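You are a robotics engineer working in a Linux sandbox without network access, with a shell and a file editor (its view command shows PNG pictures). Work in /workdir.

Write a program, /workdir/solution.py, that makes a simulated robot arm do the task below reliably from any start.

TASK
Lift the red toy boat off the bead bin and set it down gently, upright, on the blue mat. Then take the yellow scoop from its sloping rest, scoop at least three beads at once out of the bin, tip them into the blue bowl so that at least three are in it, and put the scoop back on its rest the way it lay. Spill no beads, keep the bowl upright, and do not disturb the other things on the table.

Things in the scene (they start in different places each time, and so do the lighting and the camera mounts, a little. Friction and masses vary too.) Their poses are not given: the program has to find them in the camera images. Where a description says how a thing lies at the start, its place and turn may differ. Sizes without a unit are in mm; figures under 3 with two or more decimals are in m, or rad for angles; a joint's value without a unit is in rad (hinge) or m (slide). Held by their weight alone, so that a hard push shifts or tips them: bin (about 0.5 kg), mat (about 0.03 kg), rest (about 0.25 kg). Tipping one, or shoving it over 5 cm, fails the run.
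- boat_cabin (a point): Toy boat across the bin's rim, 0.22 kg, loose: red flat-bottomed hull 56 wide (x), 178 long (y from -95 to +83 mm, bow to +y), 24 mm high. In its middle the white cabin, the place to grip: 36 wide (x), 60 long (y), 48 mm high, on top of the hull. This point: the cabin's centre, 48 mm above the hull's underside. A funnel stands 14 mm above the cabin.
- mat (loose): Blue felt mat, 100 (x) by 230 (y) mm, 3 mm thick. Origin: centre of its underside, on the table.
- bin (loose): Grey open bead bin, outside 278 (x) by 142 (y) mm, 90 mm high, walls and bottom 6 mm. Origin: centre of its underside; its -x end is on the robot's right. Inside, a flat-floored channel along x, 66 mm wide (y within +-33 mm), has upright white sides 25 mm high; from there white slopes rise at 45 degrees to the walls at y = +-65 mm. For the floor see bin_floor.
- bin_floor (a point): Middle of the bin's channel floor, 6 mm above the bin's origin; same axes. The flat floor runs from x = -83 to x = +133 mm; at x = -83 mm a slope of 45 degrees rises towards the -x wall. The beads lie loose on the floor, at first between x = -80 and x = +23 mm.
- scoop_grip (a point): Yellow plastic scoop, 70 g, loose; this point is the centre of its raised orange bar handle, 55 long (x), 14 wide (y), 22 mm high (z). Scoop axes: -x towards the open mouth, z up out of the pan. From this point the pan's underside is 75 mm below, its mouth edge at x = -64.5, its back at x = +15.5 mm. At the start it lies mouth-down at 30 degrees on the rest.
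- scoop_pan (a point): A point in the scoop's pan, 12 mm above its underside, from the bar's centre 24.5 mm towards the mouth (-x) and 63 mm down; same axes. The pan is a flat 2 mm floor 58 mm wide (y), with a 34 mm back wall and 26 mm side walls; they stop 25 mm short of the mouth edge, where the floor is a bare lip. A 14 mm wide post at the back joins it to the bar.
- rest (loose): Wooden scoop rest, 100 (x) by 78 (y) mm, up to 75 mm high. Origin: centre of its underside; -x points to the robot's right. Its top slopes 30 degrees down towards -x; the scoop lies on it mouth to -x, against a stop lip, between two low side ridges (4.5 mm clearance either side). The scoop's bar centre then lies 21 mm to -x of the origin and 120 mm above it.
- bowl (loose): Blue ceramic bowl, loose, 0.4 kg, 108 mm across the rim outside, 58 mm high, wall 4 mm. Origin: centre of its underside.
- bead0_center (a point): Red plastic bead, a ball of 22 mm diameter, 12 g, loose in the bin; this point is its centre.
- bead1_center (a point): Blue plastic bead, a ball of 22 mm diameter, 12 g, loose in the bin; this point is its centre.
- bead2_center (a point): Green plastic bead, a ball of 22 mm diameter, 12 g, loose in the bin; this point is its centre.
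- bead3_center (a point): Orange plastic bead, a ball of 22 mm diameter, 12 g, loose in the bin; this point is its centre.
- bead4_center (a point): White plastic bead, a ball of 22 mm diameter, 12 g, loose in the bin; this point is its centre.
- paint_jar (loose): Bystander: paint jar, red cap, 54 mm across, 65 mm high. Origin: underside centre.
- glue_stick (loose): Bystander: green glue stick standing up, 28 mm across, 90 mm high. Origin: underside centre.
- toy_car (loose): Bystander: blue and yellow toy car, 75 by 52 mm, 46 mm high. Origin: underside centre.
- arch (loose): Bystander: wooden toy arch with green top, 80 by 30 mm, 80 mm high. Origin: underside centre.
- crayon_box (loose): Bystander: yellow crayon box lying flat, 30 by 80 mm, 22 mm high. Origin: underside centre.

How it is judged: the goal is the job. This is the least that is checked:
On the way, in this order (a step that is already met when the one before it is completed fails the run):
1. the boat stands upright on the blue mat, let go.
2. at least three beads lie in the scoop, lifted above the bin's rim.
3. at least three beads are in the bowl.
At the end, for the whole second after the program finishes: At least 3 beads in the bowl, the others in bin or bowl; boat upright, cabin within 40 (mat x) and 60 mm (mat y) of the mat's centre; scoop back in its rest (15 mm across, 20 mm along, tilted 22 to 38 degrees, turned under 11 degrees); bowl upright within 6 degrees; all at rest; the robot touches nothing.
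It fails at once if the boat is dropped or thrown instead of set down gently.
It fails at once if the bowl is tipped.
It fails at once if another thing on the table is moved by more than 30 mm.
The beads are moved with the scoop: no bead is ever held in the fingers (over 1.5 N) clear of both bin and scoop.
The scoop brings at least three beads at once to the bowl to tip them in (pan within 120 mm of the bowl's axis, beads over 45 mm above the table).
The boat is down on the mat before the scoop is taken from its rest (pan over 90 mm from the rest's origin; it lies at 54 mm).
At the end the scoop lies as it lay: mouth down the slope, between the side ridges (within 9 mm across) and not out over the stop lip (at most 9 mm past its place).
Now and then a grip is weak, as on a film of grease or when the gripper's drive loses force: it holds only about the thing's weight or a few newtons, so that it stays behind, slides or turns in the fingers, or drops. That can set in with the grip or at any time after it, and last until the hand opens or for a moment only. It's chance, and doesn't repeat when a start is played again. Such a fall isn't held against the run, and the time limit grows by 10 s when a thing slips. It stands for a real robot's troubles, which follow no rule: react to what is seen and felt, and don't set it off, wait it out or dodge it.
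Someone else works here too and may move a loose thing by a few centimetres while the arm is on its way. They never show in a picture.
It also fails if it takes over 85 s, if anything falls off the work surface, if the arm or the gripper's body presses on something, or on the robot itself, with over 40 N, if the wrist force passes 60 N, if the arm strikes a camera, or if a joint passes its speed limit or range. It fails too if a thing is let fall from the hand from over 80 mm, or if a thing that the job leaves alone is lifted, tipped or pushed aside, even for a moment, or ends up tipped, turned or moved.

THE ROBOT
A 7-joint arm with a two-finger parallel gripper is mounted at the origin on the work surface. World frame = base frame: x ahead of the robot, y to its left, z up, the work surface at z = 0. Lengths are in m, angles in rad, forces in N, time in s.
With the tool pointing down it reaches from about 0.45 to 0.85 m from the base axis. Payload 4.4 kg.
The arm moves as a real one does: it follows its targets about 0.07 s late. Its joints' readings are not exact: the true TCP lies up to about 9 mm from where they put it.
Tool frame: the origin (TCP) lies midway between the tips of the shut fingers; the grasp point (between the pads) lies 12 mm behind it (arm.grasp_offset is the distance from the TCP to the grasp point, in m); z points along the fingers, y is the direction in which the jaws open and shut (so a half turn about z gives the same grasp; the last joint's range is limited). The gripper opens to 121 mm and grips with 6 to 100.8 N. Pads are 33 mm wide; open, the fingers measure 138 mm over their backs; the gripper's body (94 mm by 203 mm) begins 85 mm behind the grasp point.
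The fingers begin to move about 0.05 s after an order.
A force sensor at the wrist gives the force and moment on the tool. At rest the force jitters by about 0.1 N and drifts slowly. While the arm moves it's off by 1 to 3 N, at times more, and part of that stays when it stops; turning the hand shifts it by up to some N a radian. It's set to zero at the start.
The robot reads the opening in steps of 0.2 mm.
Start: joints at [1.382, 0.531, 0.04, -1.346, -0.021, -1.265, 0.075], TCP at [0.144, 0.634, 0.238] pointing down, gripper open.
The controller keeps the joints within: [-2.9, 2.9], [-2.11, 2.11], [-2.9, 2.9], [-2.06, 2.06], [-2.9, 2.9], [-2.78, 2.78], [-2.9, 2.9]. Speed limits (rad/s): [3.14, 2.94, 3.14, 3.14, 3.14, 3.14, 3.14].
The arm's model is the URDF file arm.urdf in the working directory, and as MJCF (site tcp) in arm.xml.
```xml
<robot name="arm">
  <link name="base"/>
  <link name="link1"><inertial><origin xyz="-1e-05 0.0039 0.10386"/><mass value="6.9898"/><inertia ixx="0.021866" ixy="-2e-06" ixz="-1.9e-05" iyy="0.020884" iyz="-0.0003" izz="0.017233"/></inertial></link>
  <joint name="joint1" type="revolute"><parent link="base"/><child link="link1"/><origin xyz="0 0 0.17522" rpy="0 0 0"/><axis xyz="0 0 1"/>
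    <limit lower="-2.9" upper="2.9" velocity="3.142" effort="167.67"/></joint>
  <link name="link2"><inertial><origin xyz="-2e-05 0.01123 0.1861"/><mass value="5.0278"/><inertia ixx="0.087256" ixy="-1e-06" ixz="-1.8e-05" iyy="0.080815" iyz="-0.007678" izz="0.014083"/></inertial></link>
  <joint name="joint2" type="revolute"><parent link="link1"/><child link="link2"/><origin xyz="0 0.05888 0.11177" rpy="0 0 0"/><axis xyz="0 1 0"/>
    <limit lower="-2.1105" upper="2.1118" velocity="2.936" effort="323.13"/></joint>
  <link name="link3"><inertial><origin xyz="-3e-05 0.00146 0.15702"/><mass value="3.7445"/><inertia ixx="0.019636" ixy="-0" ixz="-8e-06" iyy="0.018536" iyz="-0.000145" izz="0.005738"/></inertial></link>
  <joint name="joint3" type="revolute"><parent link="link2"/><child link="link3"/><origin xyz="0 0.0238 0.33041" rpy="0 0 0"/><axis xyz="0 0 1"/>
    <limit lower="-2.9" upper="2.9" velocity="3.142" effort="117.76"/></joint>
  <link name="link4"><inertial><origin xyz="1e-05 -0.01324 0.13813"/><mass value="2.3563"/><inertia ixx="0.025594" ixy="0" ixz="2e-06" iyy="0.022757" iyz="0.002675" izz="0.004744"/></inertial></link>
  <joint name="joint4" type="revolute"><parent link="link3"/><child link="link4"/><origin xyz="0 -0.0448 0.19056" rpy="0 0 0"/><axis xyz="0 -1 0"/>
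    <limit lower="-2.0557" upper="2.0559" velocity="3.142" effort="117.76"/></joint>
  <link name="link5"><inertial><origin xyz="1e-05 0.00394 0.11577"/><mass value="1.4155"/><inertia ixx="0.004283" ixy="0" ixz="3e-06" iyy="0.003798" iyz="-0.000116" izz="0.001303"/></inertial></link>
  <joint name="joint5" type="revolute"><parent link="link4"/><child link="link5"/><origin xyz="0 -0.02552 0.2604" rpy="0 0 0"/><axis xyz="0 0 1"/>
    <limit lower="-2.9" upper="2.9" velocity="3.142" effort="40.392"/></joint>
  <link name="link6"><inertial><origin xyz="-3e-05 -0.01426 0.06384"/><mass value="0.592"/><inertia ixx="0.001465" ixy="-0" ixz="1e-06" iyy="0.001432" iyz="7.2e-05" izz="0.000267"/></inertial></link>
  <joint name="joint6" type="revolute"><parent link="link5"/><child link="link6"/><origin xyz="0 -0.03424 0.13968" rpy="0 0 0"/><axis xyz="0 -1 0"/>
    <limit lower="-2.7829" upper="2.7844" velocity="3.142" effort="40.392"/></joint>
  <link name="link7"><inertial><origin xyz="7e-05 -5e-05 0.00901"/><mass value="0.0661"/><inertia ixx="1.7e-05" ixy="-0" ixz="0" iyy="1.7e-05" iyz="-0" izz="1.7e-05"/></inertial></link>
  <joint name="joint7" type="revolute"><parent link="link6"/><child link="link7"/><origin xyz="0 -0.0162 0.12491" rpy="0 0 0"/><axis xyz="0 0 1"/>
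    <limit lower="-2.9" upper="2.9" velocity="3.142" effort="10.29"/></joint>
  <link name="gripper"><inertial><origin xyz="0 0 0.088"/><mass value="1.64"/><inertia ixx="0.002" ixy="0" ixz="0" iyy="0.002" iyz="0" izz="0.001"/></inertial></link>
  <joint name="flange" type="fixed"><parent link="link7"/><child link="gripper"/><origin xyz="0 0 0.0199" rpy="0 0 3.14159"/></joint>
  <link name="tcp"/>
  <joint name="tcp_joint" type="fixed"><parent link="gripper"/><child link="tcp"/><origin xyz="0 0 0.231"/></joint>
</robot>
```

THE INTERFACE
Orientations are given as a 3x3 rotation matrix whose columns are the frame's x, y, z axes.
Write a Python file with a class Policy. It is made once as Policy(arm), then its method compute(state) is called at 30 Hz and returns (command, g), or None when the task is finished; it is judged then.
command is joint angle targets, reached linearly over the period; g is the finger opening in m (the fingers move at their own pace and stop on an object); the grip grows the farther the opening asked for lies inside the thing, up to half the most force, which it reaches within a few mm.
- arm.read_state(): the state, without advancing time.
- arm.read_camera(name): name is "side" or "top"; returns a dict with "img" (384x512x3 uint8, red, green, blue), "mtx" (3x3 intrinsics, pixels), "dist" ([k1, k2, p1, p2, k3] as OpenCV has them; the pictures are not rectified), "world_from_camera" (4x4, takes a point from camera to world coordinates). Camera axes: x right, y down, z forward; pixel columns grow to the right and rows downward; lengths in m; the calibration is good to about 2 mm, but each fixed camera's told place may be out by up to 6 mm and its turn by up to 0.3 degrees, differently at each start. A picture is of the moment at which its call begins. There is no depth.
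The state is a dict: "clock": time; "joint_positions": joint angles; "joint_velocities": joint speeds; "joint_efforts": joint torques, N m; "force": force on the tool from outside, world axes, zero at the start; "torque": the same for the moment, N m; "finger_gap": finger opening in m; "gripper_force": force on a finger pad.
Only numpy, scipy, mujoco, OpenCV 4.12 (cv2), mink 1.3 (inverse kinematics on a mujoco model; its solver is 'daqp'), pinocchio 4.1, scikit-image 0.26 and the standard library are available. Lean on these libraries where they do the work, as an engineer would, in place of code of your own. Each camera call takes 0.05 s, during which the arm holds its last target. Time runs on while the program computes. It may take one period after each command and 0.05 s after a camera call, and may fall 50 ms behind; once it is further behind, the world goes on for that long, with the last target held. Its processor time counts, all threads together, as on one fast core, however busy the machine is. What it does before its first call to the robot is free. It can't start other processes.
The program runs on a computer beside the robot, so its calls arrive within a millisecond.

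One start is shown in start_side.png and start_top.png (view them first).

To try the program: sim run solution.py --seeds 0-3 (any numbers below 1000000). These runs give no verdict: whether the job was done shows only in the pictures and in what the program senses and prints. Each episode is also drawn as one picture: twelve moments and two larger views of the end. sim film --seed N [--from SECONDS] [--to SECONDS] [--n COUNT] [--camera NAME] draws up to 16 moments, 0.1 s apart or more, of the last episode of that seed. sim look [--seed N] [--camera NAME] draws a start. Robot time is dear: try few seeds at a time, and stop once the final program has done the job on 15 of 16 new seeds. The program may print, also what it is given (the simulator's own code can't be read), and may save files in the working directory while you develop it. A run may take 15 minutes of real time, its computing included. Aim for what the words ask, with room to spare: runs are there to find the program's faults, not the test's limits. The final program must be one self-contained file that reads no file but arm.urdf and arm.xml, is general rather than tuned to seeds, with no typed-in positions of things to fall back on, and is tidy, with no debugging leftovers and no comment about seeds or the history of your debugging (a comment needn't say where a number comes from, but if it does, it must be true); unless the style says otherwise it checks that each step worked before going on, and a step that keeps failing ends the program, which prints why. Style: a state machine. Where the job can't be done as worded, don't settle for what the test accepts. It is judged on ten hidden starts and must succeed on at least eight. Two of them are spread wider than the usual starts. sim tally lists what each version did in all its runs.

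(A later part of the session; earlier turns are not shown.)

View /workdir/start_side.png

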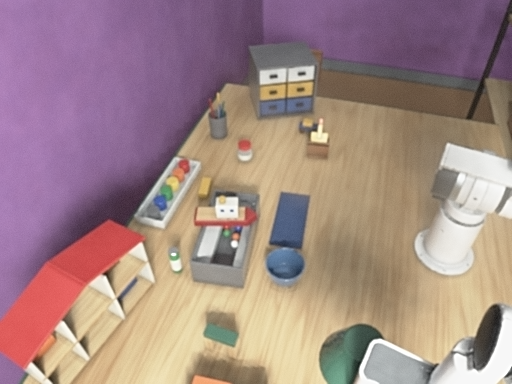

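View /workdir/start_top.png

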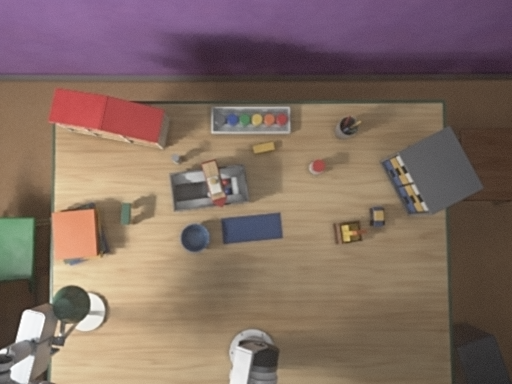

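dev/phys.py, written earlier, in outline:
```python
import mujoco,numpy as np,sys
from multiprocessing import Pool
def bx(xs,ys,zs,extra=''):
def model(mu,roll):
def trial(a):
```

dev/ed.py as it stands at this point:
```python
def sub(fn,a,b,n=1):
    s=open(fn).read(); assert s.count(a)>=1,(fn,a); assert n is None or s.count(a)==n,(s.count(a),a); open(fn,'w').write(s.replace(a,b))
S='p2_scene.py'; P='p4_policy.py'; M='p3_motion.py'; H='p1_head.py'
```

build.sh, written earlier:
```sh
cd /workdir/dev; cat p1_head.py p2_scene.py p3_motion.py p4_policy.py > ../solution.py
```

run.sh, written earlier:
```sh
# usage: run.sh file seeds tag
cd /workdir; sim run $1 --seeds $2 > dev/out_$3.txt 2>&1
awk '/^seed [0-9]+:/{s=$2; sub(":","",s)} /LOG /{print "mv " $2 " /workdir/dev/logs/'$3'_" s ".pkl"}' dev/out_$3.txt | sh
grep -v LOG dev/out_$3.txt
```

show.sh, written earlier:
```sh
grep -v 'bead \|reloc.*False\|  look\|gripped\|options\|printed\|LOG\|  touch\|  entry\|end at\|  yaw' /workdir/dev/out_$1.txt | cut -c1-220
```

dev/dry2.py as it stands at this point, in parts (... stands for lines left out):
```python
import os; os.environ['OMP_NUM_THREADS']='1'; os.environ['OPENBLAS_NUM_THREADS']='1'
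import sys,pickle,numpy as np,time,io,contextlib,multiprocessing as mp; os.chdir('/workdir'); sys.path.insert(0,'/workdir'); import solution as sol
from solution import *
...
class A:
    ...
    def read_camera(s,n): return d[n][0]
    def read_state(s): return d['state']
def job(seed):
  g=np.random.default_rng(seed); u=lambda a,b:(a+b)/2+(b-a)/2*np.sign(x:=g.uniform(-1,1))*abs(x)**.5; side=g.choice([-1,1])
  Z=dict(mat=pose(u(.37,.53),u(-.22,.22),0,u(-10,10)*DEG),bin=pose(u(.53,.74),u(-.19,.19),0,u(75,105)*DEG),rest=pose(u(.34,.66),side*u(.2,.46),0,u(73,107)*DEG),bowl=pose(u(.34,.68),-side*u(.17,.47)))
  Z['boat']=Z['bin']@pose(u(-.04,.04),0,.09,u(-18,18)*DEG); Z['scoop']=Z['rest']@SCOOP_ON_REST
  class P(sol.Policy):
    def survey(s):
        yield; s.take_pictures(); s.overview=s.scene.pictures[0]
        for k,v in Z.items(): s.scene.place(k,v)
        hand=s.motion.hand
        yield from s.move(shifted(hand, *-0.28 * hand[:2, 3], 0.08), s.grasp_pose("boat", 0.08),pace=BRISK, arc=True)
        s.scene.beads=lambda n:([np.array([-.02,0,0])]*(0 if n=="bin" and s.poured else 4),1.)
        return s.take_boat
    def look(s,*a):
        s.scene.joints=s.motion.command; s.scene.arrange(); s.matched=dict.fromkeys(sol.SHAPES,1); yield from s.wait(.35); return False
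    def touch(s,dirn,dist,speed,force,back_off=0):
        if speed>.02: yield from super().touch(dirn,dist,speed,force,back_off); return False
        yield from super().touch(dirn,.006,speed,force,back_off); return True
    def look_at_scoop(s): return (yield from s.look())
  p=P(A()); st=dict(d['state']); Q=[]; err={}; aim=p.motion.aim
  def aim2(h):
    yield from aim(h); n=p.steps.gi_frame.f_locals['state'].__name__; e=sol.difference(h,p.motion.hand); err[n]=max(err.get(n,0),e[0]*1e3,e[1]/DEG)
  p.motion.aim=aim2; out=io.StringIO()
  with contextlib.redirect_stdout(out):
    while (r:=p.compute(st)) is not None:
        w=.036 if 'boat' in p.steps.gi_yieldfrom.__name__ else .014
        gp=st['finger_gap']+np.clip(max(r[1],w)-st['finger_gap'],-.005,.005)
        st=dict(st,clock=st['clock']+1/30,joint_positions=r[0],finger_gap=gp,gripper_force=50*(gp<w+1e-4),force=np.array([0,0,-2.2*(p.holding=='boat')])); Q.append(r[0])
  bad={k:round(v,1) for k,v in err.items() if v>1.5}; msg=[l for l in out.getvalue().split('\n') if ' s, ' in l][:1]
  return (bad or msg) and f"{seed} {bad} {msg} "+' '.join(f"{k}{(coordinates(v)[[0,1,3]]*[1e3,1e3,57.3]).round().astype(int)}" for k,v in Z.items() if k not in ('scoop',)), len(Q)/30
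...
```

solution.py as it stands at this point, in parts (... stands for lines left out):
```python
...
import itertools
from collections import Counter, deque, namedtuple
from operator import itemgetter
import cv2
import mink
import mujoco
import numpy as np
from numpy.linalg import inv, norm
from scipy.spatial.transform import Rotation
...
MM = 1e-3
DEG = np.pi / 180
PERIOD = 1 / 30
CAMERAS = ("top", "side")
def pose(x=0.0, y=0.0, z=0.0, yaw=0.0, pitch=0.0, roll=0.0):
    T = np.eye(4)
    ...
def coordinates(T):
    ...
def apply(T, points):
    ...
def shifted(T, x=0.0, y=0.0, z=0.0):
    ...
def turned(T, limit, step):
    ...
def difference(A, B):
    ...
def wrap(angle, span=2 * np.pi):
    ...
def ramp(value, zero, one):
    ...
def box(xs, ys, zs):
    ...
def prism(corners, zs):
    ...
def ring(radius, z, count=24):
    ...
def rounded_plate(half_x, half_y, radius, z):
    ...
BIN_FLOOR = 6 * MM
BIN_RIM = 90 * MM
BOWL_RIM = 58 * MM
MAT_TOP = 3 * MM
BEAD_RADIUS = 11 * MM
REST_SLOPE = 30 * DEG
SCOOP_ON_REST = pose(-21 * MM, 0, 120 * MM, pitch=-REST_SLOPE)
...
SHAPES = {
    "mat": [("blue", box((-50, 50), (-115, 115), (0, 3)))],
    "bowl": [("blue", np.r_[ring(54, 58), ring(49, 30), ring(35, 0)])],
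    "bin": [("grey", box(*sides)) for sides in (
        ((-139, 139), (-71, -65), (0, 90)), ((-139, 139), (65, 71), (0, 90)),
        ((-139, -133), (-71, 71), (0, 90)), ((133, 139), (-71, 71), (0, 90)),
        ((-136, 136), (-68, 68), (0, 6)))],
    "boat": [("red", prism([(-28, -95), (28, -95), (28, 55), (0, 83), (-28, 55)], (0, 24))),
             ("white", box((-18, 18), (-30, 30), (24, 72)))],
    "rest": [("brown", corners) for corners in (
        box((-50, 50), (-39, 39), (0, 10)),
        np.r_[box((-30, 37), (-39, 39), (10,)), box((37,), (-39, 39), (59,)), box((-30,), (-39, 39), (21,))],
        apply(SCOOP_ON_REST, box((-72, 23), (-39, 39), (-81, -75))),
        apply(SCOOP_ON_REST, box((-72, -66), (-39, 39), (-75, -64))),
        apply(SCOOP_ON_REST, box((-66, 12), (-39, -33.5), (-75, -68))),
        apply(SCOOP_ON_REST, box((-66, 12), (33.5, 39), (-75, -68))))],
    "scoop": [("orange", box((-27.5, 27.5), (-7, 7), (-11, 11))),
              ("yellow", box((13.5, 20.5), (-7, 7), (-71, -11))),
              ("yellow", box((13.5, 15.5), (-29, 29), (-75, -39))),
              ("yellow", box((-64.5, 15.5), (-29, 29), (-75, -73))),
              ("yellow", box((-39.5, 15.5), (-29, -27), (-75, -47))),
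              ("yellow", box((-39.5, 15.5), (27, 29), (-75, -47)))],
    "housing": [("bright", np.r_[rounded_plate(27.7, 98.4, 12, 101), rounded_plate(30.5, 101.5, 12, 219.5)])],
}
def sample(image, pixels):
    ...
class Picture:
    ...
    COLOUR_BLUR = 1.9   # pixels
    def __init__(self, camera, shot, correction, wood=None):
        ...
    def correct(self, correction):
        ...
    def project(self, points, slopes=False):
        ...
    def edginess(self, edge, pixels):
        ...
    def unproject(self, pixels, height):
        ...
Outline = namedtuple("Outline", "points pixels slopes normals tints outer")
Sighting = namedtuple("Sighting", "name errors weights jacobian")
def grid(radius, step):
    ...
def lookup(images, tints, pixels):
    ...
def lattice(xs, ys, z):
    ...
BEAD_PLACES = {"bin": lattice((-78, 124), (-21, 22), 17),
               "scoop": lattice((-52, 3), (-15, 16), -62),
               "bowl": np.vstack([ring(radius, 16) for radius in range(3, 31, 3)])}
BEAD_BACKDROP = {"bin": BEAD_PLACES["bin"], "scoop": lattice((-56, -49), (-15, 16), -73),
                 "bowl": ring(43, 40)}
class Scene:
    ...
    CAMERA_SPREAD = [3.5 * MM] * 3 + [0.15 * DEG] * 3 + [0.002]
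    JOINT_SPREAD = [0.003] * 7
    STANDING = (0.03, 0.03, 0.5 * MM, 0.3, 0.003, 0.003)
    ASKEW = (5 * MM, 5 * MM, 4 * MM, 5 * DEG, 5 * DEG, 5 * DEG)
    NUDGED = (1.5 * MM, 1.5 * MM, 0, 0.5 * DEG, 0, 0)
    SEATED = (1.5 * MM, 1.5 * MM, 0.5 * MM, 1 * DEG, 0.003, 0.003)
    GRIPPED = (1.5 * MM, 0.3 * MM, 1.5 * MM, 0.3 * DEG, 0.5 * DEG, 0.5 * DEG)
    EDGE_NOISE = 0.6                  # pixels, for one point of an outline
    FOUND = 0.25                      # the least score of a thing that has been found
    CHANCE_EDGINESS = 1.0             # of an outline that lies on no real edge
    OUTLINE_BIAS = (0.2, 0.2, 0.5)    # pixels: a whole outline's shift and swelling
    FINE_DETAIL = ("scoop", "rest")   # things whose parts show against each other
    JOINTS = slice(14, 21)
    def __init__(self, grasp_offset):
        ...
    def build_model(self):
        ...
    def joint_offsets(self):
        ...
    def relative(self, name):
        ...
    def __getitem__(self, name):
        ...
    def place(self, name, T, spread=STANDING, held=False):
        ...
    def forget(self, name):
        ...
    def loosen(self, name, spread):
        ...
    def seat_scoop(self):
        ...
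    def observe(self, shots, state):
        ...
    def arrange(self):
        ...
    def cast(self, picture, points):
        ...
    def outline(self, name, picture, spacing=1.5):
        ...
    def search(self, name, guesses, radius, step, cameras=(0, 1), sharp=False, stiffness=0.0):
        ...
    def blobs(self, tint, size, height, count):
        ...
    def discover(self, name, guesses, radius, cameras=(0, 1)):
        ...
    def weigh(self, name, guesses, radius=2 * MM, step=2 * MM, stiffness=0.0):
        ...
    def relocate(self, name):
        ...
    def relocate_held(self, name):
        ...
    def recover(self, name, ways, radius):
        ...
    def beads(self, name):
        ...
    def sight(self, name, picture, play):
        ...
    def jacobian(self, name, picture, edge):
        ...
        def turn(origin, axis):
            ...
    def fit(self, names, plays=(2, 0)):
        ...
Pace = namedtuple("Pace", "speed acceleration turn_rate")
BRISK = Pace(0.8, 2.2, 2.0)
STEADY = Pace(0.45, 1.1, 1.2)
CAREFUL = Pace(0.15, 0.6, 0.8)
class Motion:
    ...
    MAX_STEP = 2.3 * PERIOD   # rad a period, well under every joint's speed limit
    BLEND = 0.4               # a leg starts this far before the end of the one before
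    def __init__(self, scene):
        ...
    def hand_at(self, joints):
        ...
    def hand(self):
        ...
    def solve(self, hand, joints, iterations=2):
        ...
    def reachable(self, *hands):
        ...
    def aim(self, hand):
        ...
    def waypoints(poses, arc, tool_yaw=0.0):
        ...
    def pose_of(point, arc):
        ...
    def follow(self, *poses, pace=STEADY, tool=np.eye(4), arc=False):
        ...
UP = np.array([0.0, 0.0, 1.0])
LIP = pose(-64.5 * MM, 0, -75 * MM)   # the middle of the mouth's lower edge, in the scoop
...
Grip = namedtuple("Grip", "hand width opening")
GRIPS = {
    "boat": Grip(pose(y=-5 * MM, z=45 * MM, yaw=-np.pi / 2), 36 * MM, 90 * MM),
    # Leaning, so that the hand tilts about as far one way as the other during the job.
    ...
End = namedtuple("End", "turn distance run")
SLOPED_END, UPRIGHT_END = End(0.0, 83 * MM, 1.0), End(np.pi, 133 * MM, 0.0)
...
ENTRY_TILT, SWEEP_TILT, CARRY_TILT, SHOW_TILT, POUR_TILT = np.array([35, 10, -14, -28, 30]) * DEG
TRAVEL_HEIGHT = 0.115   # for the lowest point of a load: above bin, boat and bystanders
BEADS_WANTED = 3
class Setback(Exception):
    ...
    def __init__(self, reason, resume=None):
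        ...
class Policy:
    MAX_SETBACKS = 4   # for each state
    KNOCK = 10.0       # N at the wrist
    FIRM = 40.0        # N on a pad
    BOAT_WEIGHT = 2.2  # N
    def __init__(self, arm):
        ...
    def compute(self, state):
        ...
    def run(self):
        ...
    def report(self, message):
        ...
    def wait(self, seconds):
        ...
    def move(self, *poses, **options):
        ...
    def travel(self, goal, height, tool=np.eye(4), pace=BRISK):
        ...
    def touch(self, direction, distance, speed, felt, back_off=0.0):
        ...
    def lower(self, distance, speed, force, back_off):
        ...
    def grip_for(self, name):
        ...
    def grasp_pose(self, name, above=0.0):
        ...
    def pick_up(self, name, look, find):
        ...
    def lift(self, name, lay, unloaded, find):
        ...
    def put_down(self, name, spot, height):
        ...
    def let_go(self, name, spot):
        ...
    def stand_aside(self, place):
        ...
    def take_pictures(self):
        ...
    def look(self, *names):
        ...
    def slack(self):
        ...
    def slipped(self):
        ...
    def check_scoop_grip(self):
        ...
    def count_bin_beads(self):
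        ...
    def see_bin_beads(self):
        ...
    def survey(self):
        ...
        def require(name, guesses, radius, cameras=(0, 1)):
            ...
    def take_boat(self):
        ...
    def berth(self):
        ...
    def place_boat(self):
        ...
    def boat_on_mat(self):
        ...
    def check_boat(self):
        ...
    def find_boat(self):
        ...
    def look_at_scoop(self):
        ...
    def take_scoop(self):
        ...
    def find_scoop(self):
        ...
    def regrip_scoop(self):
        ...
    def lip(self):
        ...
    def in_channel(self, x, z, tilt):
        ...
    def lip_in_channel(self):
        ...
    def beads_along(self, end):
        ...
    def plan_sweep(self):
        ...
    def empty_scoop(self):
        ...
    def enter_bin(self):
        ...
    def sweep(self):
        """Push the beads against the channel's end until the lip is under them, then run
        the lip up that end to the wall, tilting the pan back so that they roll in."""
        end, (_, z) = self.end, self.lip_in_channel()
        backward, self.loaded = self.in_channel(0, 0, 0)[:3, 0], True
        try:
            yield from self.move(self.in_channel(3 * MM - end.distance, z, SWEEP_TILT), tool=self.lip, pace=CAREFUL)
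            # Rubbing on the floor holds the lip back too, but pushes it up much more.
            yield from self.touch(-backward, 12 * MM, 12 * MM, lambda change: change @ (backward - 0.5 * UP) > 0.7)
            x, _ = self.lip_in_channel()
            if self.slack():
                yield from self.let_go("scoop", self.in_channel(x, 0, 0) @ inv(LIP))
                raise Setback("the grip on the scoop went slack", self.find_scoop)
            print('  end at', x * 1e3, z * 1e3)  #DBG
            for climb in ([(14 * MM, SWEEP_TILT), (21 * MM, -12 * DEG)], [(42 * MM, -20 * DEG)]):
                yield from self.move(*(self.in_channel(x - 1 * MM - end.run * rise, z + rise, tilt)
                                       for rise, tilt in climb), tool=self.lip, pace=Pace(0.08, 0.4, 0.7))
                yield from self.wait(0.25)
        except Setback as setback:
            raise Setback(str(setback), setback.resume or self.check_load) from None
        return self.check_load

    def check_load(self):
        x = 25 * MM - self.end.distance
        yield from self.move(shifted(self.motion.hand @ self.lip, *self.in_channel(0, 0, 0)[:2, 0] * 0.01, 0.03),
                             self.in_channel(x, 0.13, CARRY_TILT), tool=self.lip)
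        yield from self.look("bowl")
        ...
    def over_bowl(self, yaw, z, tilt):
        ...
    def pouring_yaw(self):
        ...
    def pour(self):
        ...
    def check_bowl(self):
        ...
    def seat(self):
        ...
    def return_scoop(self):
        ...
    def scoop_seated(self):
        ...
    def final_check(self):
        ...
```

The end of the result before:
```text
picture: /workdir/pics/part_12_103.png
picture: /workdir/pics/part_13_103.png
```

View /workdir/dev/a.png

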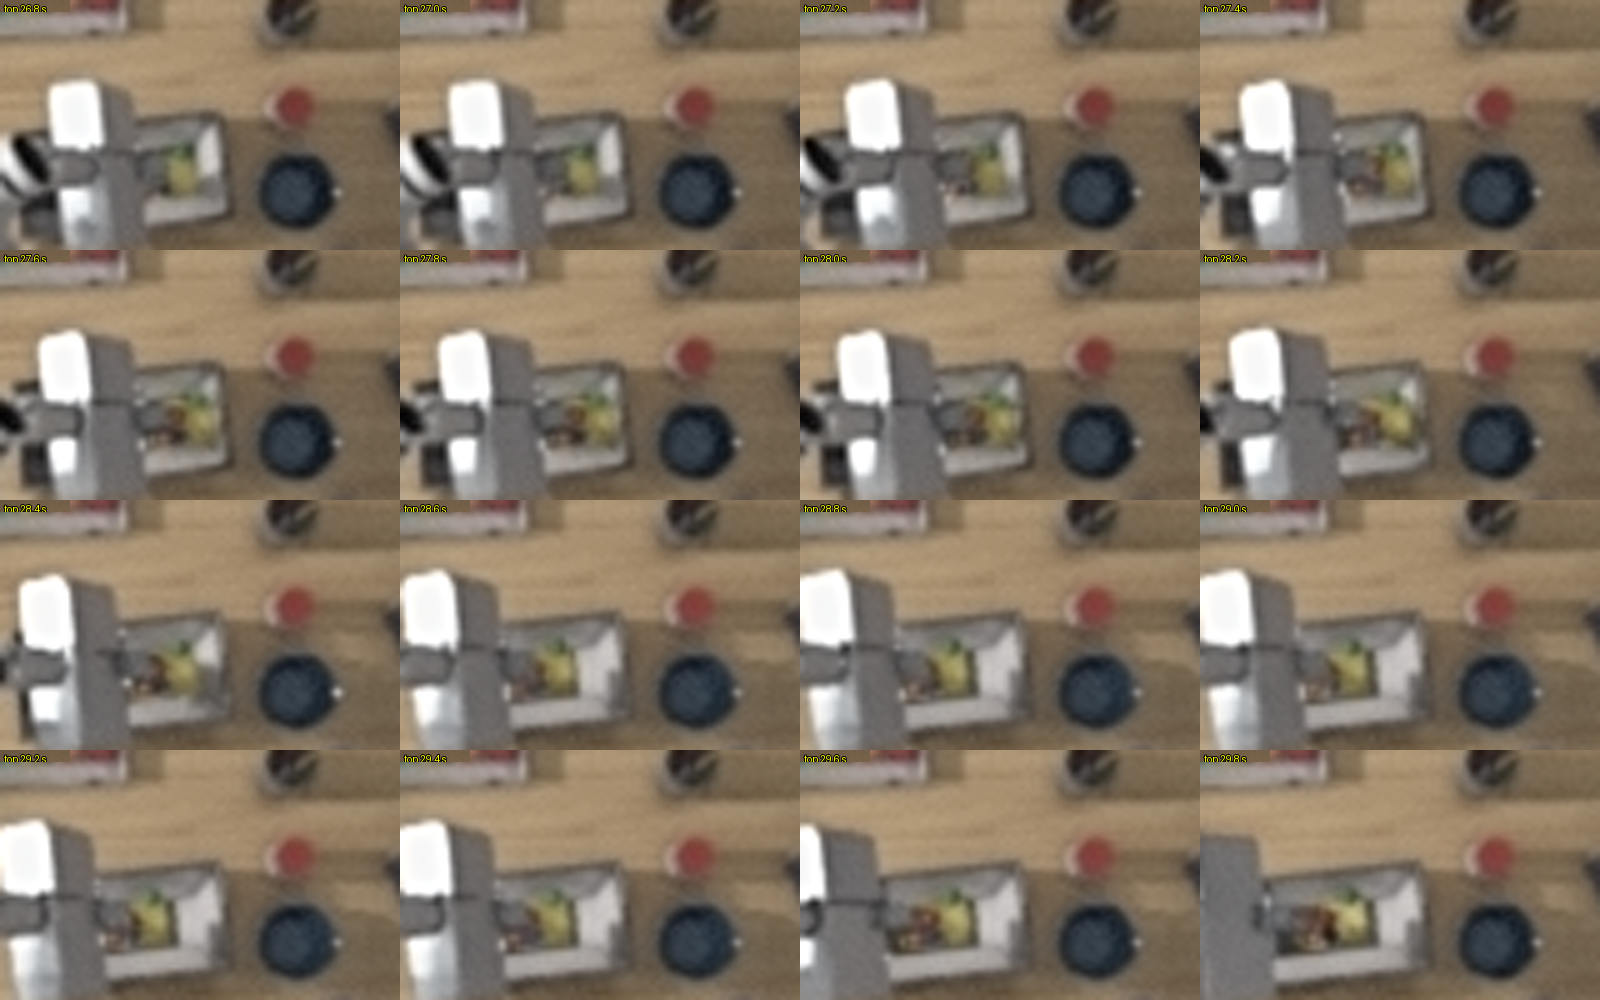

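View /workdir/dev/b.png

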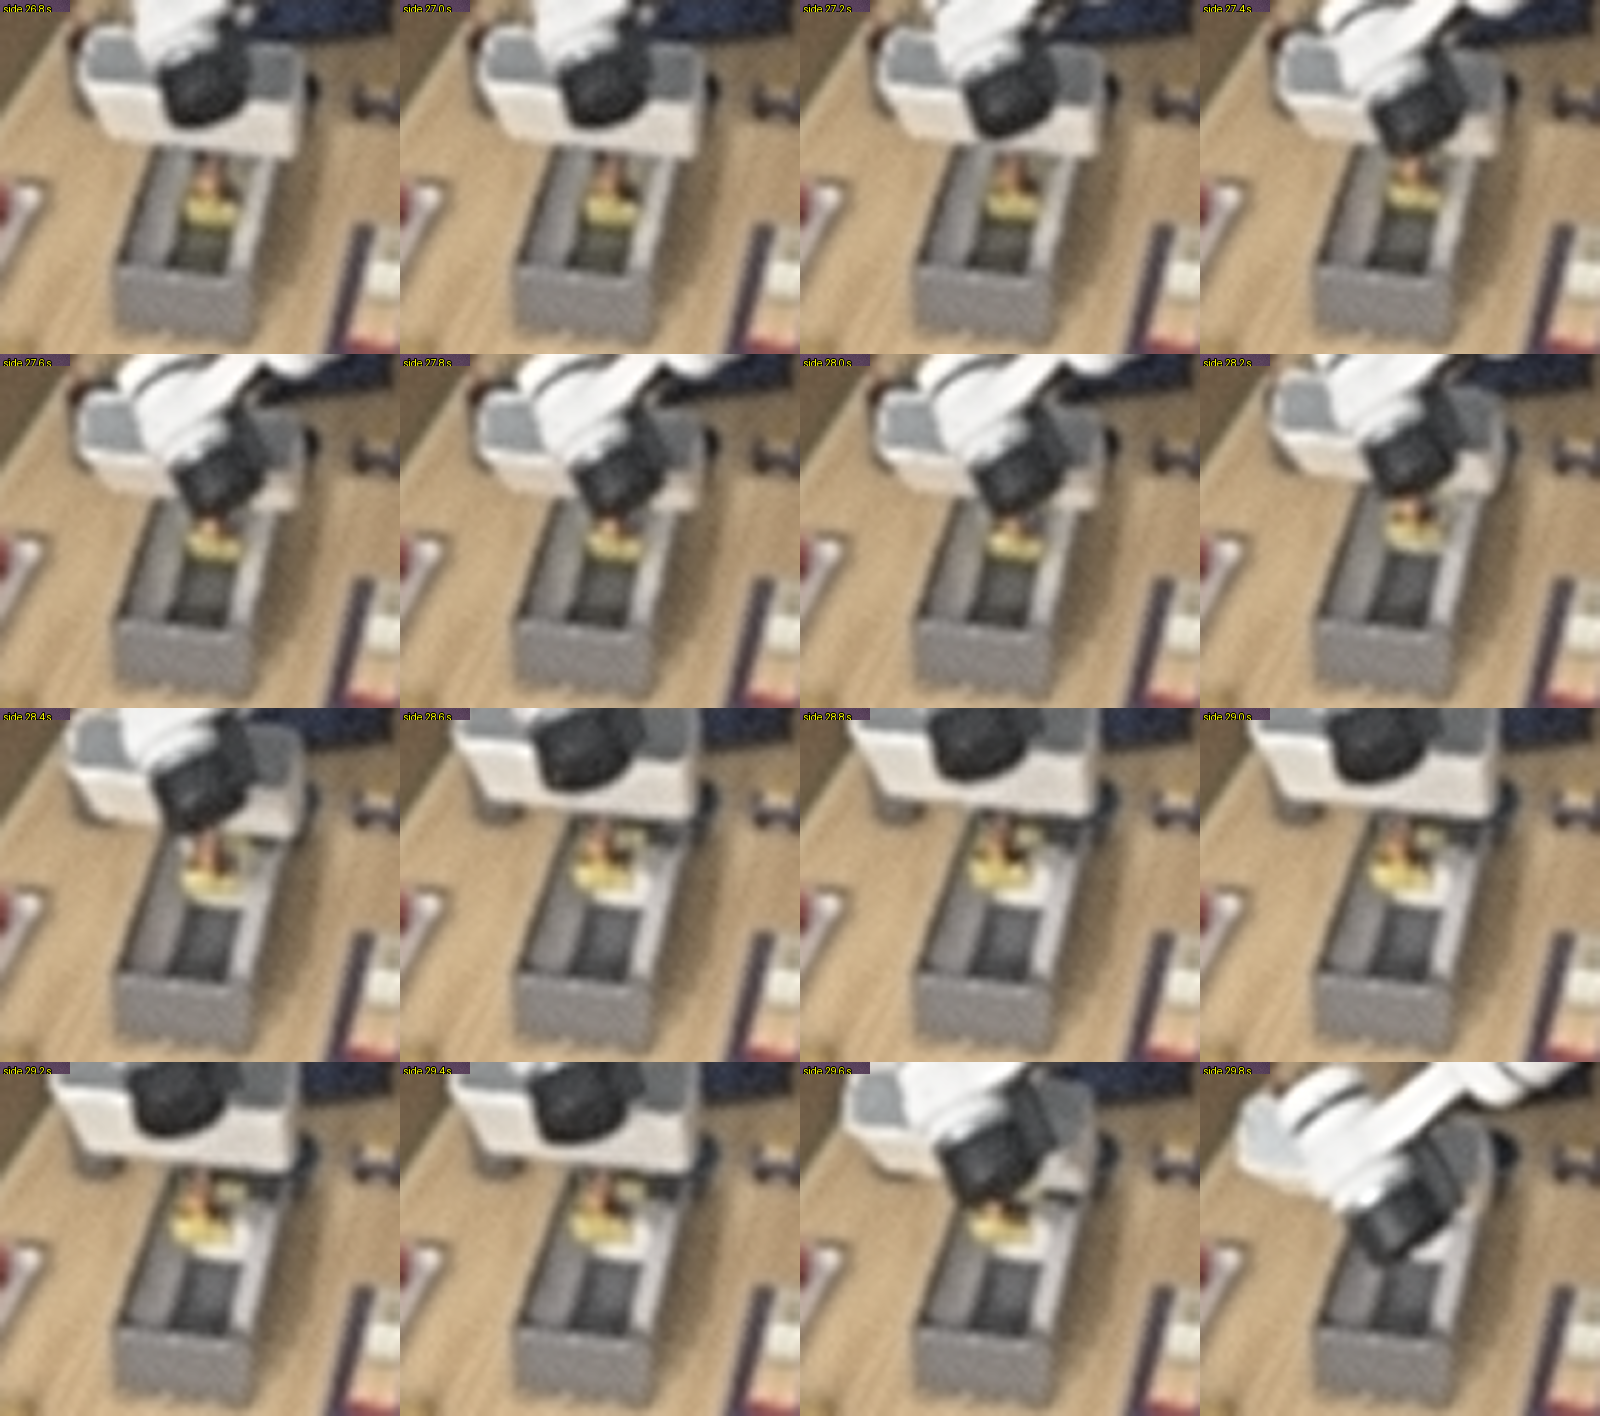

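```bash
cd /workdir/dev; cat > phys3.py <<'E'
import phys,mujoco,numpy as np
from multiprocessing import Pool
from scipy.spatial.transform import Rotation as Ro
def trial(a):
    seed,plan=a; r=np.random.default_rng(seed); m=phys.model(r.uniform(.3,.9),r.choice([1e-4,2e-4,4e-4])); m.geom_friction[:,1]=r.choice([.002,.005]); d=mujoco.MjData(m)
    P=[]
    while len(P)<5:
        P=[]
        for _ in range(200):
            p=np.array([r.uniform(-.072,.023),r.uniform(-.021,.021)])
            if all(np.linalg.norm(p-q)>.0225 for q in P): P.append(p)
            if len(P)==5: break
    for i,p in enumerate(P): d.qpos[7*i:7*i+3]=[*p,.017]
    ex,ey,ez=r.uniform(-1,1),r.uniform(-3,3),r.uniform(-.7,.7)
    W=np.array([tuple(w)+(0,)*(5-len(w)) for w in plan],float); tr=[]
    for a,b in zip(W,W[1:]):
        u=np.linspace(0,1,int(b[0]*1000))[:,None]; tr.append(a[1:]+(b-a)[1:]*u**3*(10-15*u+6*u*u))
    tr=np.vstack(tr); Q=Ro.from_euler('YX',np.c_[-tr[:,2],tr[:,3]],degrees=True).as_quat()[:,[3,0,1,2]]; fmax=0
    for i,(x,z,th,ro) in enumerate(tr):
        d.mocap_pos[0]=[(x+ex)/1e3,ey/1e3,(z+6+ez)/1e3]; d.mocap_quat[0]=Q[i]
        if i==0: d.qpos[35:38]=d.mocap_pos[0]; d.qpos[38:42]=d.mocap_quat[0]
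        mujoco.mj_step(m,d)
        if z<85: last=None
        elif last is None: last=(d.qpos[:35].reshape(5,7)[:,:3]-d.xpos[7])@d.xmat[7].reshape(3,3)
    on=lambda B:(B[:,2]>0)&(B[:,2]<.05)&(abs(B[:,1])<.036)&(B[:,0]>0)&(B[:,0]<.08)
    B=(d.qpos[:35].reshape(5,7)[:,:3]-d.xpos[7])@d.xmat[7].reshape(3,3)
    safe=on(B)&(abs(B[:,1])<.018)&(B[:,2]<.02)
    return safe.sum(),on(last).sum()-safe.sum(),np.linalg.norm(d.qpos[42:44])*1e3
def plan(rock=0,tilt=-10,z=62,early=0,stage=(21,-12),top=(42,-20)):
    g=2.5; xe=-85
    P=[(0,45,g,35),(1.7,-80,g,10),(.4,xe,g,10),(.6,xe-15,g+14,10),(.8,xe-1-stage[0],g+stage[0],stage[1]),(.25,xe-1-stage[0],g+stage[0],stage[1])]
    if early: P+=[(.4,xe-stage[0],g+stage[0]+1,stage[1],early),(.6,xe-stage[0],g+stage[0]+1,stage[1],-early),(.4,xe-stage[0],g+stage[0]+1,stage[1],0)]
    P+=[(.8,xe-1-top[0],g+top[0],top[1]),(.25,xe-1-top[0],g+top[0],top[1])]
    if rock:
        P+=[(.7,-80,z,tilt),(.55,-80,z,tilt,rock),(.15,-80,z,tilt,rock),(.9,-80,z,tilt,-rock),(.15,-80,z,tilt,-rock),(.55,-80,z,-14,0)]
    else: P+=[(.4,xe-33,75,-20)]
    return P+[(.6,-58,130,-14),(.4,-58,130,-14)]
if __name__=='__main__':
  with Pool(4) as p:
    for kw in eval(__import__('sys').argv[1]):
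        R=np.array(p.map(trial,[(s,plan(**kw)) for s in range(200)]))
        print(kw,np.bincount(R[:,0].astype(int),minlength=6),'perched runs',(R[:,1]>0).sum(),'shove max %.1f'%R[:,2].max(),flush=True)
E
time python phys3.py "[{},dict(rock=15),dict(rock=15,tilt=-14),dict(rock=10,tilt=-14),dict(rock=15,tilt=-14,z=50),dict(rock=15,tilt=-14,early=7)]"
```

```text
{} [  0   3   6  44 116  31] perched runs 145 shove max 4.6
{'rock': 15} [ 0  0  3 25 81 91] perched runs 16 shove max 4.6
{'rock': 15, 'tilt': -14} [  0   0   1  22  68 109] perched runs 23 shove max 4.6
{'rock': 10, 'tilt': -14} [  0   0   1  27  61 111] perched runs 46 shove max 4.6
{'rock': 15, 'tilt': -14, 'z': 50} [  0   0   1  22  67 110] perched runs 24 shove max 4.6
{'rock': 15, 'tilt': -14, 'early': 7} [  0   0   1   8  31 160] perched runs 17 shove max 3.7

real	3m55.878s
user	14m50.084s
sys	0m0.253s
```

```bash
cd /workdir/dev; sed -i 's/return safe.sum(),on(last).sum()-safe.sum(),np.linalg.norm(d.qpos\[42:44\])\*1e3/return safe.sum(),on(last).sum()-safe.sum(),np.linalg.norm(d.qpos[42:44])*1e3,(B[on(last)\&~safe]*1e3).round().astype(int).tolist()/; s/R=np.array(p.map(trial,\[(s,plan(\*\*kw)) for s in range(200)\]))/O=p.map(trial,[(s,plan(**kw)) for s in range(120)]); R=np.array([o[:3] for o in O]); print([o[3] for o in O if o[3]][:25])/' phys3.py; time python phys3.py "[{},dict(rock=15,tilt=-14),dict(rock=20,tilt=-10),dict(rock=20,tilt=-6)]"
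```

```text
[[[15, 22, 13]], [[14, -26, 13]], [[14, -24, 13]], [[14, -24, 13]], [[14, -26, 13]], [[16, -21, 13], [16, 21, 13]], [[15, 23, 13]], [[14, 25, 13]], [[17, 20, 13], [14, -24, 13]], [[15, -22, 13], [15, 22, 13]], [[14, -24, 13]], [[14, -28, 13]], [[15, -23, 13]], [[15, -22, 13]], [[15, -23, 13]], [[16, -21, 13], [15, 23, 13]], [[14, 25, 13]], [[16, -21, 13]], [[14, -30, 13]], [[14, -25, 24], [15, 23, 24]], [[15, 22, 13]], [[14, 25, 13]], [[14, -25, 13]], [[14, 25, 13]], [[14, 26, 13]]]
{} [ 0  0  4 23 71 22] perched runs 86 shove max 2.8
[[[14, -25, 13]], [[15, -22, 13]], [[18, 19, 13]], [[18, 18, 13]], [[15, 24, 13]], [[15, 22, 13]], [[14, 26, 13]], [[14, -28, 13]], [[14, 27, 13]], [[15, 24, 13]], [[15, -23, 13]], [[15, 21, 13]]]
{'rock': 15, 'tilt': -14} [ 0  0  0 11 38 71] perched runs 12 shove max 2.8
[[[18, 18, 13]], [[15, 22, 13]]]
{'rock': 20, 'tilt': -10} [ 0  0  2 12 58 48] perched runs 2 shove max 2.8
[[[18, 18, 13]], [[15, 22, 13]], [[18, 18, 13]]]
{'rock': 20, 'tilt': -6} [ 0  1  3 17 70 29] perched runs 3 shove max 2.8

real	1m29.464s
user	5m27.968s
sys	0m0.179s
```

```bash
cd /workdir/dev; python - <<'E'
from ed import *
sub(P,'''setback.resume or self.check_load) from None
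        return self.check_load

    def check_load(self):
        x = 25 * MM - self.end.distance
        yield from self.move(shifted(self.motion.hand @ self.lip, *self.in_channel(0, 0, 0)[:2, 0] * 0.01, 0.03),
                             self.in_channel(x, 0.13, CARRY_TILT), tool=self.lip)
''','''setback.resume or self.settle_load) from None
        return self.settle_load

    def settle_load(self):
        """A bead can perch on the edge of the bare lip, and fall off on the way. Rock the
        scoop while it is low in the bin, so that it rolls into the pan or drops back now."""
        low = self.in_channel(12 * MM - self.end.distance, 62 * MM, -12 * DEG)
        yield from self.move(low, tool=self.lip)
        for roll in (20 * DEG, -20 * DEG, 0.0):
            yield from self.move(low @ pose(roll=roll), tool=self.lip)
            yield from self.wait(0.15)
        return self.check_load

    def check_load(self):
        x = 25 * MM - self.end.distance
        yield from self.move(self.in_channel(x, 0.13, CARRY_TILT), tool=self.lip)
''')
E
sh build.sh; python dry.py 1 | tail -1; python dry2.py 2>&1 | sed 's/np.float64//g' | cut -c1-260; python phys3.py "[dict(rock=20,tilt=-12)]"
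```

```text
DRY 44.1 ikerr 0.0 [-0.65  0.17 -0.39 -2.03 -0.91 -1.55 -2.35] [ 1.41  0.92  0.04 -1.14  0.42 -0.49  0.08] [1.72 0.98 2.22 1.6  1.54 1.66 1.94]
0 {} ['39.4 s, 4 beads seen in the bowl'] mat[ 396 -211  -10] bin[718 173  97] rest[608 368 106] bowl[ 645 -170    0] boat[714 206  80]
1 {} ['40.8 s, 4 beads seen in the bowl'] mat[ 526 -186    9] bin[571 -74 102] rest[ 432 -371   73] bowl[631 361   0] boat[575 -97 116]
2 {} ['38.4 s, 4 beads seen in the bowl'] mat[399 174  -9] bin[682 128  78] rest[349 243 100] bowl[ 570 -195    0] boat[679 114  89]
3 {} ['40.5 s, 4 beads seen in the bowl'] mat[392 171   4] bin[540 -69  87] rest[368 419  75] bowl[ 431 -347    0] boat[540 -84  94]
4 {} ['39.0 s, 4 beads seen in the bowl'] mat[462 215  -9] bin[684 -94 102] rest[371 442  95] bowl[ 662 -288    0] boat[ 687 -109  115]
5 {} ['37.9 s, 4 beads seen in the bowl'] mat[513  39  -7] bin[536 -92  84] rest[347 207 107] bowl[ 604 -211    0] boat[ 534 -106  101]
6 {} ['41.5 s, 4 beads seen in the bowl'] mat[ 405 -113   -5] bin[739  98  99] rest[ 407 -408   75] bowl[349 446   0] boat[745  59 116]
7 {} ['46.2 s, 4 beads seen in the bowl'] mat[521 163  -7] bin[569 164  75] rest[628 430  86] bowl[ 403 -220    0] boat[561 137  69]
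8 {'pour': (4.7)} ['48.6 s, 4 beads seen in the bowl'] mat[ 529 -132    8] bin[725 -89  85] rest[419 215  87] bowl[ 388 -215    0] boat[ 722 -120   71]
9 {} ['38.5 s, 4 beads seen in the bowl'] mat[398 100   7] bin[704 173 103] rest[ 646 -204   84] bowl[481 180   0] boat[713 134 117]
10 {} ['38.3 s, 4 beads seen in the bowl'] mat[389 178  -8] bin[ 652 -162   99] rest[632 280 106] bowl[ 647 -235    0] boat[ 649 -147  112]
11 {} ['41.6 s, 4 beads seen in the bowl'] mat[447  99 -10] bin[547 176  76] rest[ 362 -453   98] bowl[423 343   0] boat[552 198  64]
12 {} ['41.4 s, 4 beads seen in the bowl'] mat[ 526 -173   -8] bin[ 577 -139   99] rest[360 446 104] bowl[ 340 -363    0] boat[ 583 -175   86]
13 {} ['40.0 s, 4 beads seen in the bowl'] mat[517 174  -7] bin[538 180  97] rest[340 448 107] bowl[ 399 -439    0] boat[543 143  91]
14 {} ['38.8 s, 4 beads seen in the bowl'] mat[408 140   8] bin[691  59 101] rest[ 605 -297   96] bowl[629 180   0] boat[687  80 113]
15 {} ['39.0 s, 4 beads seen in the bowl'] mat[ 514 -123  -10] bin[ 675 -160  100] rest[411 292 107] bowl[ 638 -444    0] boat[ 672 -147  117]
16 {} ['39.5 s, 4 beads seen in the bowl'] mat[ 420 -198   -6] bin[ 687 -186  103] rest[635 206 103] bowl[ 375 -414    0] boat[ 694 -218  114]
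17 {} ['39.8 s, 4 beads seen in the bowl'] mat[384  75  -5] bin[556 -91  84] rest[576 419  73] bowl[ 391 -388    0] boat[ 552 -127  102]
18 {} ['40.2 s, 4 beads seen in the bowl'] mat[ 503 -146   -9] bin[737  68  98] rest[563 301  75] bowl[ 406 -423    0] boat[732 104 114]
19 {} ['38.1 s, 4 beads seen in the bowl'] mat[ 524 -148   -9] bin[570 126 101] rest[545 250 106] bowl[ 667 -267    0] boat[574 109 110]
20 {} ['40.0 s, 4 beads seen in the bowl'] mat[ 428 -191    2] bin[ 590 -176   77] rest[658 411  85] bowl[ 600 -218    0] boat[ 584 -200   60]
21 {} ['42.1 s, 4 beads seen in the bowl'] mat[487 143  -9] bin[689 186  84] rest[ 359 -454  100] bowl[378 408   0] boat[693 226  70]
22 {} ['39.6 s, 4 beads seen in the bowl'] mat[ 388 -200    6] bin[605 188 103] rest[631 207  96] bowl[ 589 -178    0] boat[607 179  92]
23 {} ['41.0 s, 4 beads seen in the bowl'] mat[ 493 -190   -9] bin[693 160  78] rest[ 380 -416   86] bowl[440 238   0] boat[686 123  73]
24 {} ['40.4 s, 4 beads seen in the bowl'] mat[415  85   1] bin[673  71 103] rest[ 354 -421  104] bowl[621 256   0] boat[664 108  86]
25 {'settle_load': (19.9)} ['39.5 s, 4 beads seen in the bowl'] mat[ 370 -166   -5] bin[ 530 -149  105] rest[621 217  77] bowl[ 634 -457    0] boat[ 536 -170  118]
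26 {} ['39.6 s, 4 beads seen in the bowl'] mat[ 392 -205    7] bin[718  59  98] rest[370 373  76] bowl[ 529 -236    0] boat[713  97 101]
27 {'settle_load': (47.3)} ['41.0 s, 4 beads seen in the bowl'] mat[ 401 -191   -6] bin[733 145  75] rest[ 376 -246  106] bowl[435 200   0] boat[741 177  91]
28 {'settle_load': (11.7)} ['40.5 s, 4 beads seen in the bowl'] mat[520 160 -10] bin[ 535 -111  103] rest[652 363 103] bowl[ 411 -440    0] boat[528 -80  86]
29 {} ['38.6 s, 4 beads seen in the bowl'] mat[459  43  -7] bin[ 545 -186   83] rest[422 203  78] bowl[ 639 -393    0] boat[ 549 -147   98]
30 {'settle_load': (5.2)} ['41.7 s, 4 beads seen in the bowl'] mat[ 420 -199    4] bin[714 163  81] rest[ 359 -272   97] bowl[390 401   0] boat[719 198  73]
31 {} ['40.9 s, 4 beads seen in the bowl'] mat[376 129  -2] bin[ 698 -182   76] rest[371 457  79] bowl[ 582 -468    0] boat[ 704 -157   62]
32 {} ['40.7 s, 4 beads seen in the bowl'] mat[ 480 -109   -6] bin[699 185 105] rest[594 436  85] bowl[ 407 -364    0] boat[695 202 121]
33 {} ['38.8 s, 4 beads seen in the bowl'] mat[480 199  -7] bin[ 679 -101  101] rest[547 230  93] bowl[ 388 -178    0] boat[ 686 -135   91]
34 {} ['40.3 s, 4 beads seen in the bowl'] mat[ 519 -158    5] bin[616 144 103] rest[ 643 -357  106] bowl[664 409   0] boat[610 172  89]
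35 {} ['42.2 s, 4 beads seen in the bowl'] mat[427 205   9] bin[ 541 -190   85] rest[ 645 -432  105] bowl[644 197   0] boat[ 544 -151   76]
36 {} ['39.4 s, 4 beads seen in the bowl'] mat[414 195  -4] bin[699  28  94] rest[ 639 -237   76] bowl[410 256   0] boat[697  51 111]
37 {} ['41.1 s, 4 beads seen in the bowl'] mat[ 495 -204    6] bin[572 -60 105] rest[ 351 -227   75] bowl[652 415   0] boat[579 -88  89]
38 {} ['40.7 s, 4 beads seen in the bowl'] mat[393 146   5] bin[ 733 -182  102] rest[ 487 -284   87] bowl[365 181   0] boat[ 727 -156  113]
39 {} ['41.2 s, 4 beads seen in the bowl'] mat[ 472 -188   -6] bin[677 145  77] rest[382 452 100] bowl[ 634 -405    0] boat[670 115  64]
40 {} ['39.5 s, 4 beads seen in the bowl'] mat[500 207  -9] bin[700 175  87] rest[409 389 102] bowl[ 360 -187    0] boat[701 196  69]
41 {} ['39.7 s, 4 beads seen in the bowl'] mat[ 509 -190    8] bin[ 723 -104   92] rest[572 256  98] bowl[ 626 -447    0] boat[ 724 -127   86]
42 {} ['39.6 s, 4 beads seen in the bowl'] mat[422 186   6] bin[540 185 101] rest[ 621 -218   85] bowl[424 459   0] boat[536 206 115]
43 {} ['40.0 s, 4 beads seen in the bowl'] mat[ 374 -216    8] bin[ 679 -141  101] rest[390 278  85] bowl[ 672 -453    0] boat[ 684 -167   89]
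44 {} ['39.4 s, 4 beads seen in the bowl'] mat[394 -96  10] bin[549 161  78] rest[409 408  98] bowl[ 672 -257    0] boat[557 197  94]
45 {} ['39.1 s, 4 beads seen in the bowl'] mat[469 160   8] bin[650 142 102] rest[570 274 100] bowl[ 596 -444    0] boat[645 168 106]
46 {} ['39.6 s, 4 beads seen in the bowl'] mat[ 376 -148    5] bin[ 733 -173   98] rest[619 350 102] bowl[ 658 -314    0] boat[ 729 -143   81]
47 {} ['41.2 s, 4 beads seen in the bowl'] mat[507 -58  -9] bin[ 736 -114   78] rest[ 635 -351   76] bowl[630 435   0] boat[ 739 -101   93]
48 {} ['40.5 s, 4 beads seen in the bowl'] mat[485  37   6] bin[693 162  96] rest[ 538 -426   77] bowl[359 183   0] boat[694 153  87]
49 {} ['41.0 s, 4 beads seen in the bowl'] mat[ 485 -102    5] bin[ 694 -187  101] rest[ 659 -348   75] bowl[661 395   0] boat[ 698 -207  113]
50 {} ['38.9 s, 4 beads seen in the bowl'] mat[515  68  10] bin[559 103  76] rest[553 273  78] bowl[ 678 -252    0] boat[553  80  60]
51 {} ['40.8 s, 4 beads seen in the bowl'] mat[ 400 -154   -7] bin[ 714 -143  102] rest[ 609 -279   88] bowl[664 434   0] boat[ 721 -176  114]
52 {} ['39.3 s, 4 beads seen in the bowl'] mat[481  43 -10] bin[668 184  83] rest[343 237 106] bowl[ 661 -286    0] boat[664 149  67]
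53 {} ['41.1 s, 4 beads seen in the bowl'] mat[ 503 -128    9] bin[542 110 102] rest[599 460 102] bowl[ 400 -225    0] boat[538 127 111]
54 {} ['43.9 s, 4 beads seen in the bowl'] mat[ 465 -202    4] bin[539 -57  99] rest[ 362 -450  106] bowl[472 418   0] boat[545 -90  84]
55 {} ['39.9 s, 4 beads seen in the bowl'] mat[ 519 -165   -7] bin[622 135 100] rest[651 209  88] bowl[ 413 -388    0] boat[629  97  89]
56 {} ['42.4 s, 4 beads seen in the bowl'] mat[371 216   7] bin[ 666 -138   97] rest[ 415 -385   78] bowl[345 385   0] boat[ 662 -104   80]
57 {} ['40.4 s, 4 beads seen in the bowl'] mat[430 182  -6] bin[ 587 -157   84] rest[ 608 -246   80] bowl[376 292   0] boat[ 590 -120  102]
58 {} ['39.8 s, 4 beads seen in the bowl'] mat[ 520 -158   -8] bin[ 722 -161   81] rest[364 360 106] bowl[ 555 -218    0] boat[ 728 -124   74]
59 {} ['39.4 s, 4 beads seen in the bowl'] mat[ 515 -193   -5] bin[ 552 -157   75] rest[656 214 106] bowl[ 445 -416    0] boat[ 543 -191   77]
60 {} ['38.8 s, 4 beads seen in the bowl'] mat[ 372 -208   10] bin[725  60 105] rest[ 659 -270   80] bowl[612 173   0] boat[721  75 118]
61 {} ['38.8 s, 4 beads seen in the bowl'] mat[509 129   6] bin[597 189 105] rest[ 651 -228  100] bowl[609 389   0] boat[593 204 115]
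62 {} ['40.0 s, 4 beads seen in the bowl'] mat[506 165  -7] bin[700 175  92] rest[ 638 -435   78] bowl[647 173   0] boat[702 145  81]
63 {} ['41.1 s, 4 beads seen in the bowl'] mat[ 529 -171    1] bin[ 554 -154   82] rest[ 396 -276  107] bowl[492 297   0] boat[ 549 -185   73]
64 {} ['39.8 s, 4 beads seen in the bowl'] mat[ 467 -205   -6] bin[ 724 -173  105] rest[580 221  74] bowl[ 441 -370    0] boat[ 718 -149   88]
65 {'settle_load': (4.5)} ['40.0 s, 4 beads seen in the bowl'] mat[ 465 -110   -7] bin[734  83  80] rest[ 347 -220   73] bowl[407 174   0] boat[740 120  78]
66 {} ['39.8 s, 4 beads seen in the bowl'] mat[ 500 -203    5] bin[610 159  77] rest[443 293 105] bowl[ 640 -357    0] boat[603 126  89]
67 {} ['38.3 s, 4 beads seen in the bowl'] mat[381  37  -6] bin[681 -70  81] rest[414 212 105] bowl[ 384 -172    0] boat[687 -39  96]
68 {'settle_load': (35.6)} ['42.7 s, 4 beads seen in the bowl'] mat[517 130   5] bin[737 118  77] rest[ 537 -392   76] bowl[371 426   0] boat[746 155  82]
69 {} ['39.2 s, 4 beads seen in the bowl'] mat[469 188   7] bin[612 151  94] rest[ 443 -201  100] bowl[639 416   0] boat[609 190 106]
70 {} ['41.0 s, 4 beads seen in the bowl'] mat[ 504 -131   10] bin[708 -55  79] rest[340 428  78] bowl[ 343 -236    0] boat[701 -87  61]
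71 {} ['39.5 s, 4 beads seen in the bowl'] mat[469 159   5] bin[ 554 -181   93] rest[376 386  74] bowl[ 643 -246    0] boat[ 556 -205  103]
72 {} ['38.5 s, 4 beads seen in the bowl'] mat[ 371 -161   -9] bin[ 704 -117   96] rest[349 246 106] bowl[ 663 -237    0] boat[702 -93  90]
73 {'settle_load': (2.8)} ['40.3 s, 4 beads seen in the bowl'] mat[ 400 -150   10] bin[ 556 -184  103] rest[370 438 101] bowl[ 354 -186    0] boat[ 559 -196  115]
74 {} ['41.9 s, 4 beads seen in the bowl'] mat[466 131   6] bin[673  42  75] rest[ 613 -456  103] bowl[539 464   0] boat[678  61  93]
75 {} ['41.0 s, 4 beads seen in the bowl'] mat[383 126   6] bin[733 135 104] rest[651 441  73] bowl[ 439 -441    0] boat[742  97  89]
76 {} ['39.8 s, 4 beads seen in the bowl'] mat[529 133   7] bin[ 539 -117   95] rest[655 233  81] bowl[ 376 -179    0] boat[ 541 -141   83]
77 {} ['41.0 s, 4 beads seen in the bowl'] mat[ 476 -157   -6] bin[572 -89 102] rest[ 355 -265  103] bowl[632 388   0] boat[ 579 -123   92]
78 {} ['38.6 s, 4 beads seen in the bowl'] mat[523  42   8] bin[582  71  83] rest[405 382 100] bowl[ 652 -214    0] boat[585  97  94]
79 {} ['42.0 s, 4 beads seen in the bowl'] mat[376 202 -10] bin[ 540 -164   87] rest[ 420 -214   98] bowl[536 393   0] boat[ 538 -200   70]
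53.06666666666667
[[[18, 19, 13]], [[18, 18, 13]], [[15, 24, 13]], [[15, 22, 13]], [[14, 24, 13]]]
{'rock': 20, 'tilt': -12} [ 0  0  0 14 54 52] perched runs 5 shove max 2.8
```

```bash
cd /workdir/dev; python - <<'E'
from ed import *
sub(P,'''        for roll in (20 * DEG, -20 * DEG, 0.0):
            yield from self.move(low @ pose(roll=roll), tool=self.lip)
            yield from self.wait(0.15)
        return self.check_load
''','''        for side in (1, -1):
            rocked = (low @ pose(roll=side * roll * DEG) for roll in (20, 16, 12, 8))
            goal = next((T for T in rocked if self.motion.reachable(T @ inv(self.lip))), low)
            yield from self.move(goal, tool=self.lip, pace=Pace(0.15, 0.6, 1.0))
            yield from self.wait(0.15)
        yield from self.move(low, tool=self.lip, pace=CAREFUL)
        return self.check_load
''')
sub('dry2.py',"if ' s, ' in l]","if ' s, ' in l and 'seen' not in l and 'finished' not in l]")
E
sh build.sh; python dry.py 1 | tail -1; python dry2.py 2>&1 | sed 's/np.float64//g' | cut -c1-260; cp rec.py rec2.py; echo "# second recorder" >> rec2.py;  sh run.sh dev/rec2.py 100,103 k > /dev/null; sh show.sh k; sim tally | tail -2
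```

```text
DRY 44.5 ikerr 0.0 [-0.65  0.17 -0.39 -2.03 -0.91 -1.55 -2.35] [ 1.41  0.92  0.04 -1.14  0.42 -0.49  0.08] [1.63 0.98 2.1  1.34 1.29 1.38 1.94]
8 {'pour': (4.7)} [] mat[ 529 -132    8] bin[725 -89  85] rest[419 215  87] bowl[ 388 -215    0] boat[ 722 -120   71]
53.46666666666667
seed 100: ran (49.54 s, 4.34 s of it while the program computed)
  peaks (forces smoothed over 0.04 s; joint_speed as a share of its limit): {'wrist_N': 5.92, 'joint_speed': 0.7}
    0.0 survey
    2.58 take_boat
    5.38 place_boat
      down boat True 1.4025131874124148
    12.06 check_boat
      bin beads 5 1.0
    13.73 take_scoop
    16.63 enter_bin
    21.91 sweep
    26.98 settle_load
    30.98 check_load
      load 3 3 0.9521531100478469
    33.17 pour
        reloc bowl 0.38 7.2 10.2 [0.007 0.   ] True
    35.2 s, pour: the bowl has been moved
    35.23 pour
    40.58 check_bowl
      bin beads 2 1.0
    42.9 s, 3 beads seen in the bowl
    42.88 return_scoop
      down scoop True 0.8000014101563896
    47.86 final_check
      final [-3.4 -2.8  1.   1.   0.4  0.4]
    48.2 s, finished
seed 103: ran (49.55 s, 3.95 s of it while the program computed)
  peaks (forces smoothed over 0.04 s; joint_speed as a share of its limit): {'wrist_N': 4.59, 'joint_speed': 0.66}; upsets: ['mat was moved 18 mm at 3.7 s']
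    0.0 survey
    2.87 take_boat
    5.81 place_boat
        reloc mat 0.59 11.0 17.7 [0.018 0.   ] True
      down boat True 1.8046977904465042
    12.56 check_boat
      bin beads 5 1.0
    14.57 take_scoop
    17.48 enter_bin
    22.69 sweep
    27.73 settle_load
    31.82 check_load
      load 3 3 0.8516746411483254
    34.01 pour
    40.55 check_bowl
      bin beads 1 1.0
    43.1 s, 4 beads seen in the bowl
    43.06 return_scoop
      down scoop True 1.4000004691823302
    47.88 final_check
      final [ 1.2  1.3  1.1  2.5  1.4 -1.5]
    48.2 s, finished
seed 100 drawn, picture: /workdir/pics/film_42_100.png
seed 103 drawn, picture: /workdir/pics/film_42_103.png
2 run
version 9, dev/rec2.py: 2 runs, on seeds 100,103; peak wrist force 6 N, highest fall 41 mm, largest shift of a thing to be left alone 0 mm
The program as it stands hasn't run.
```

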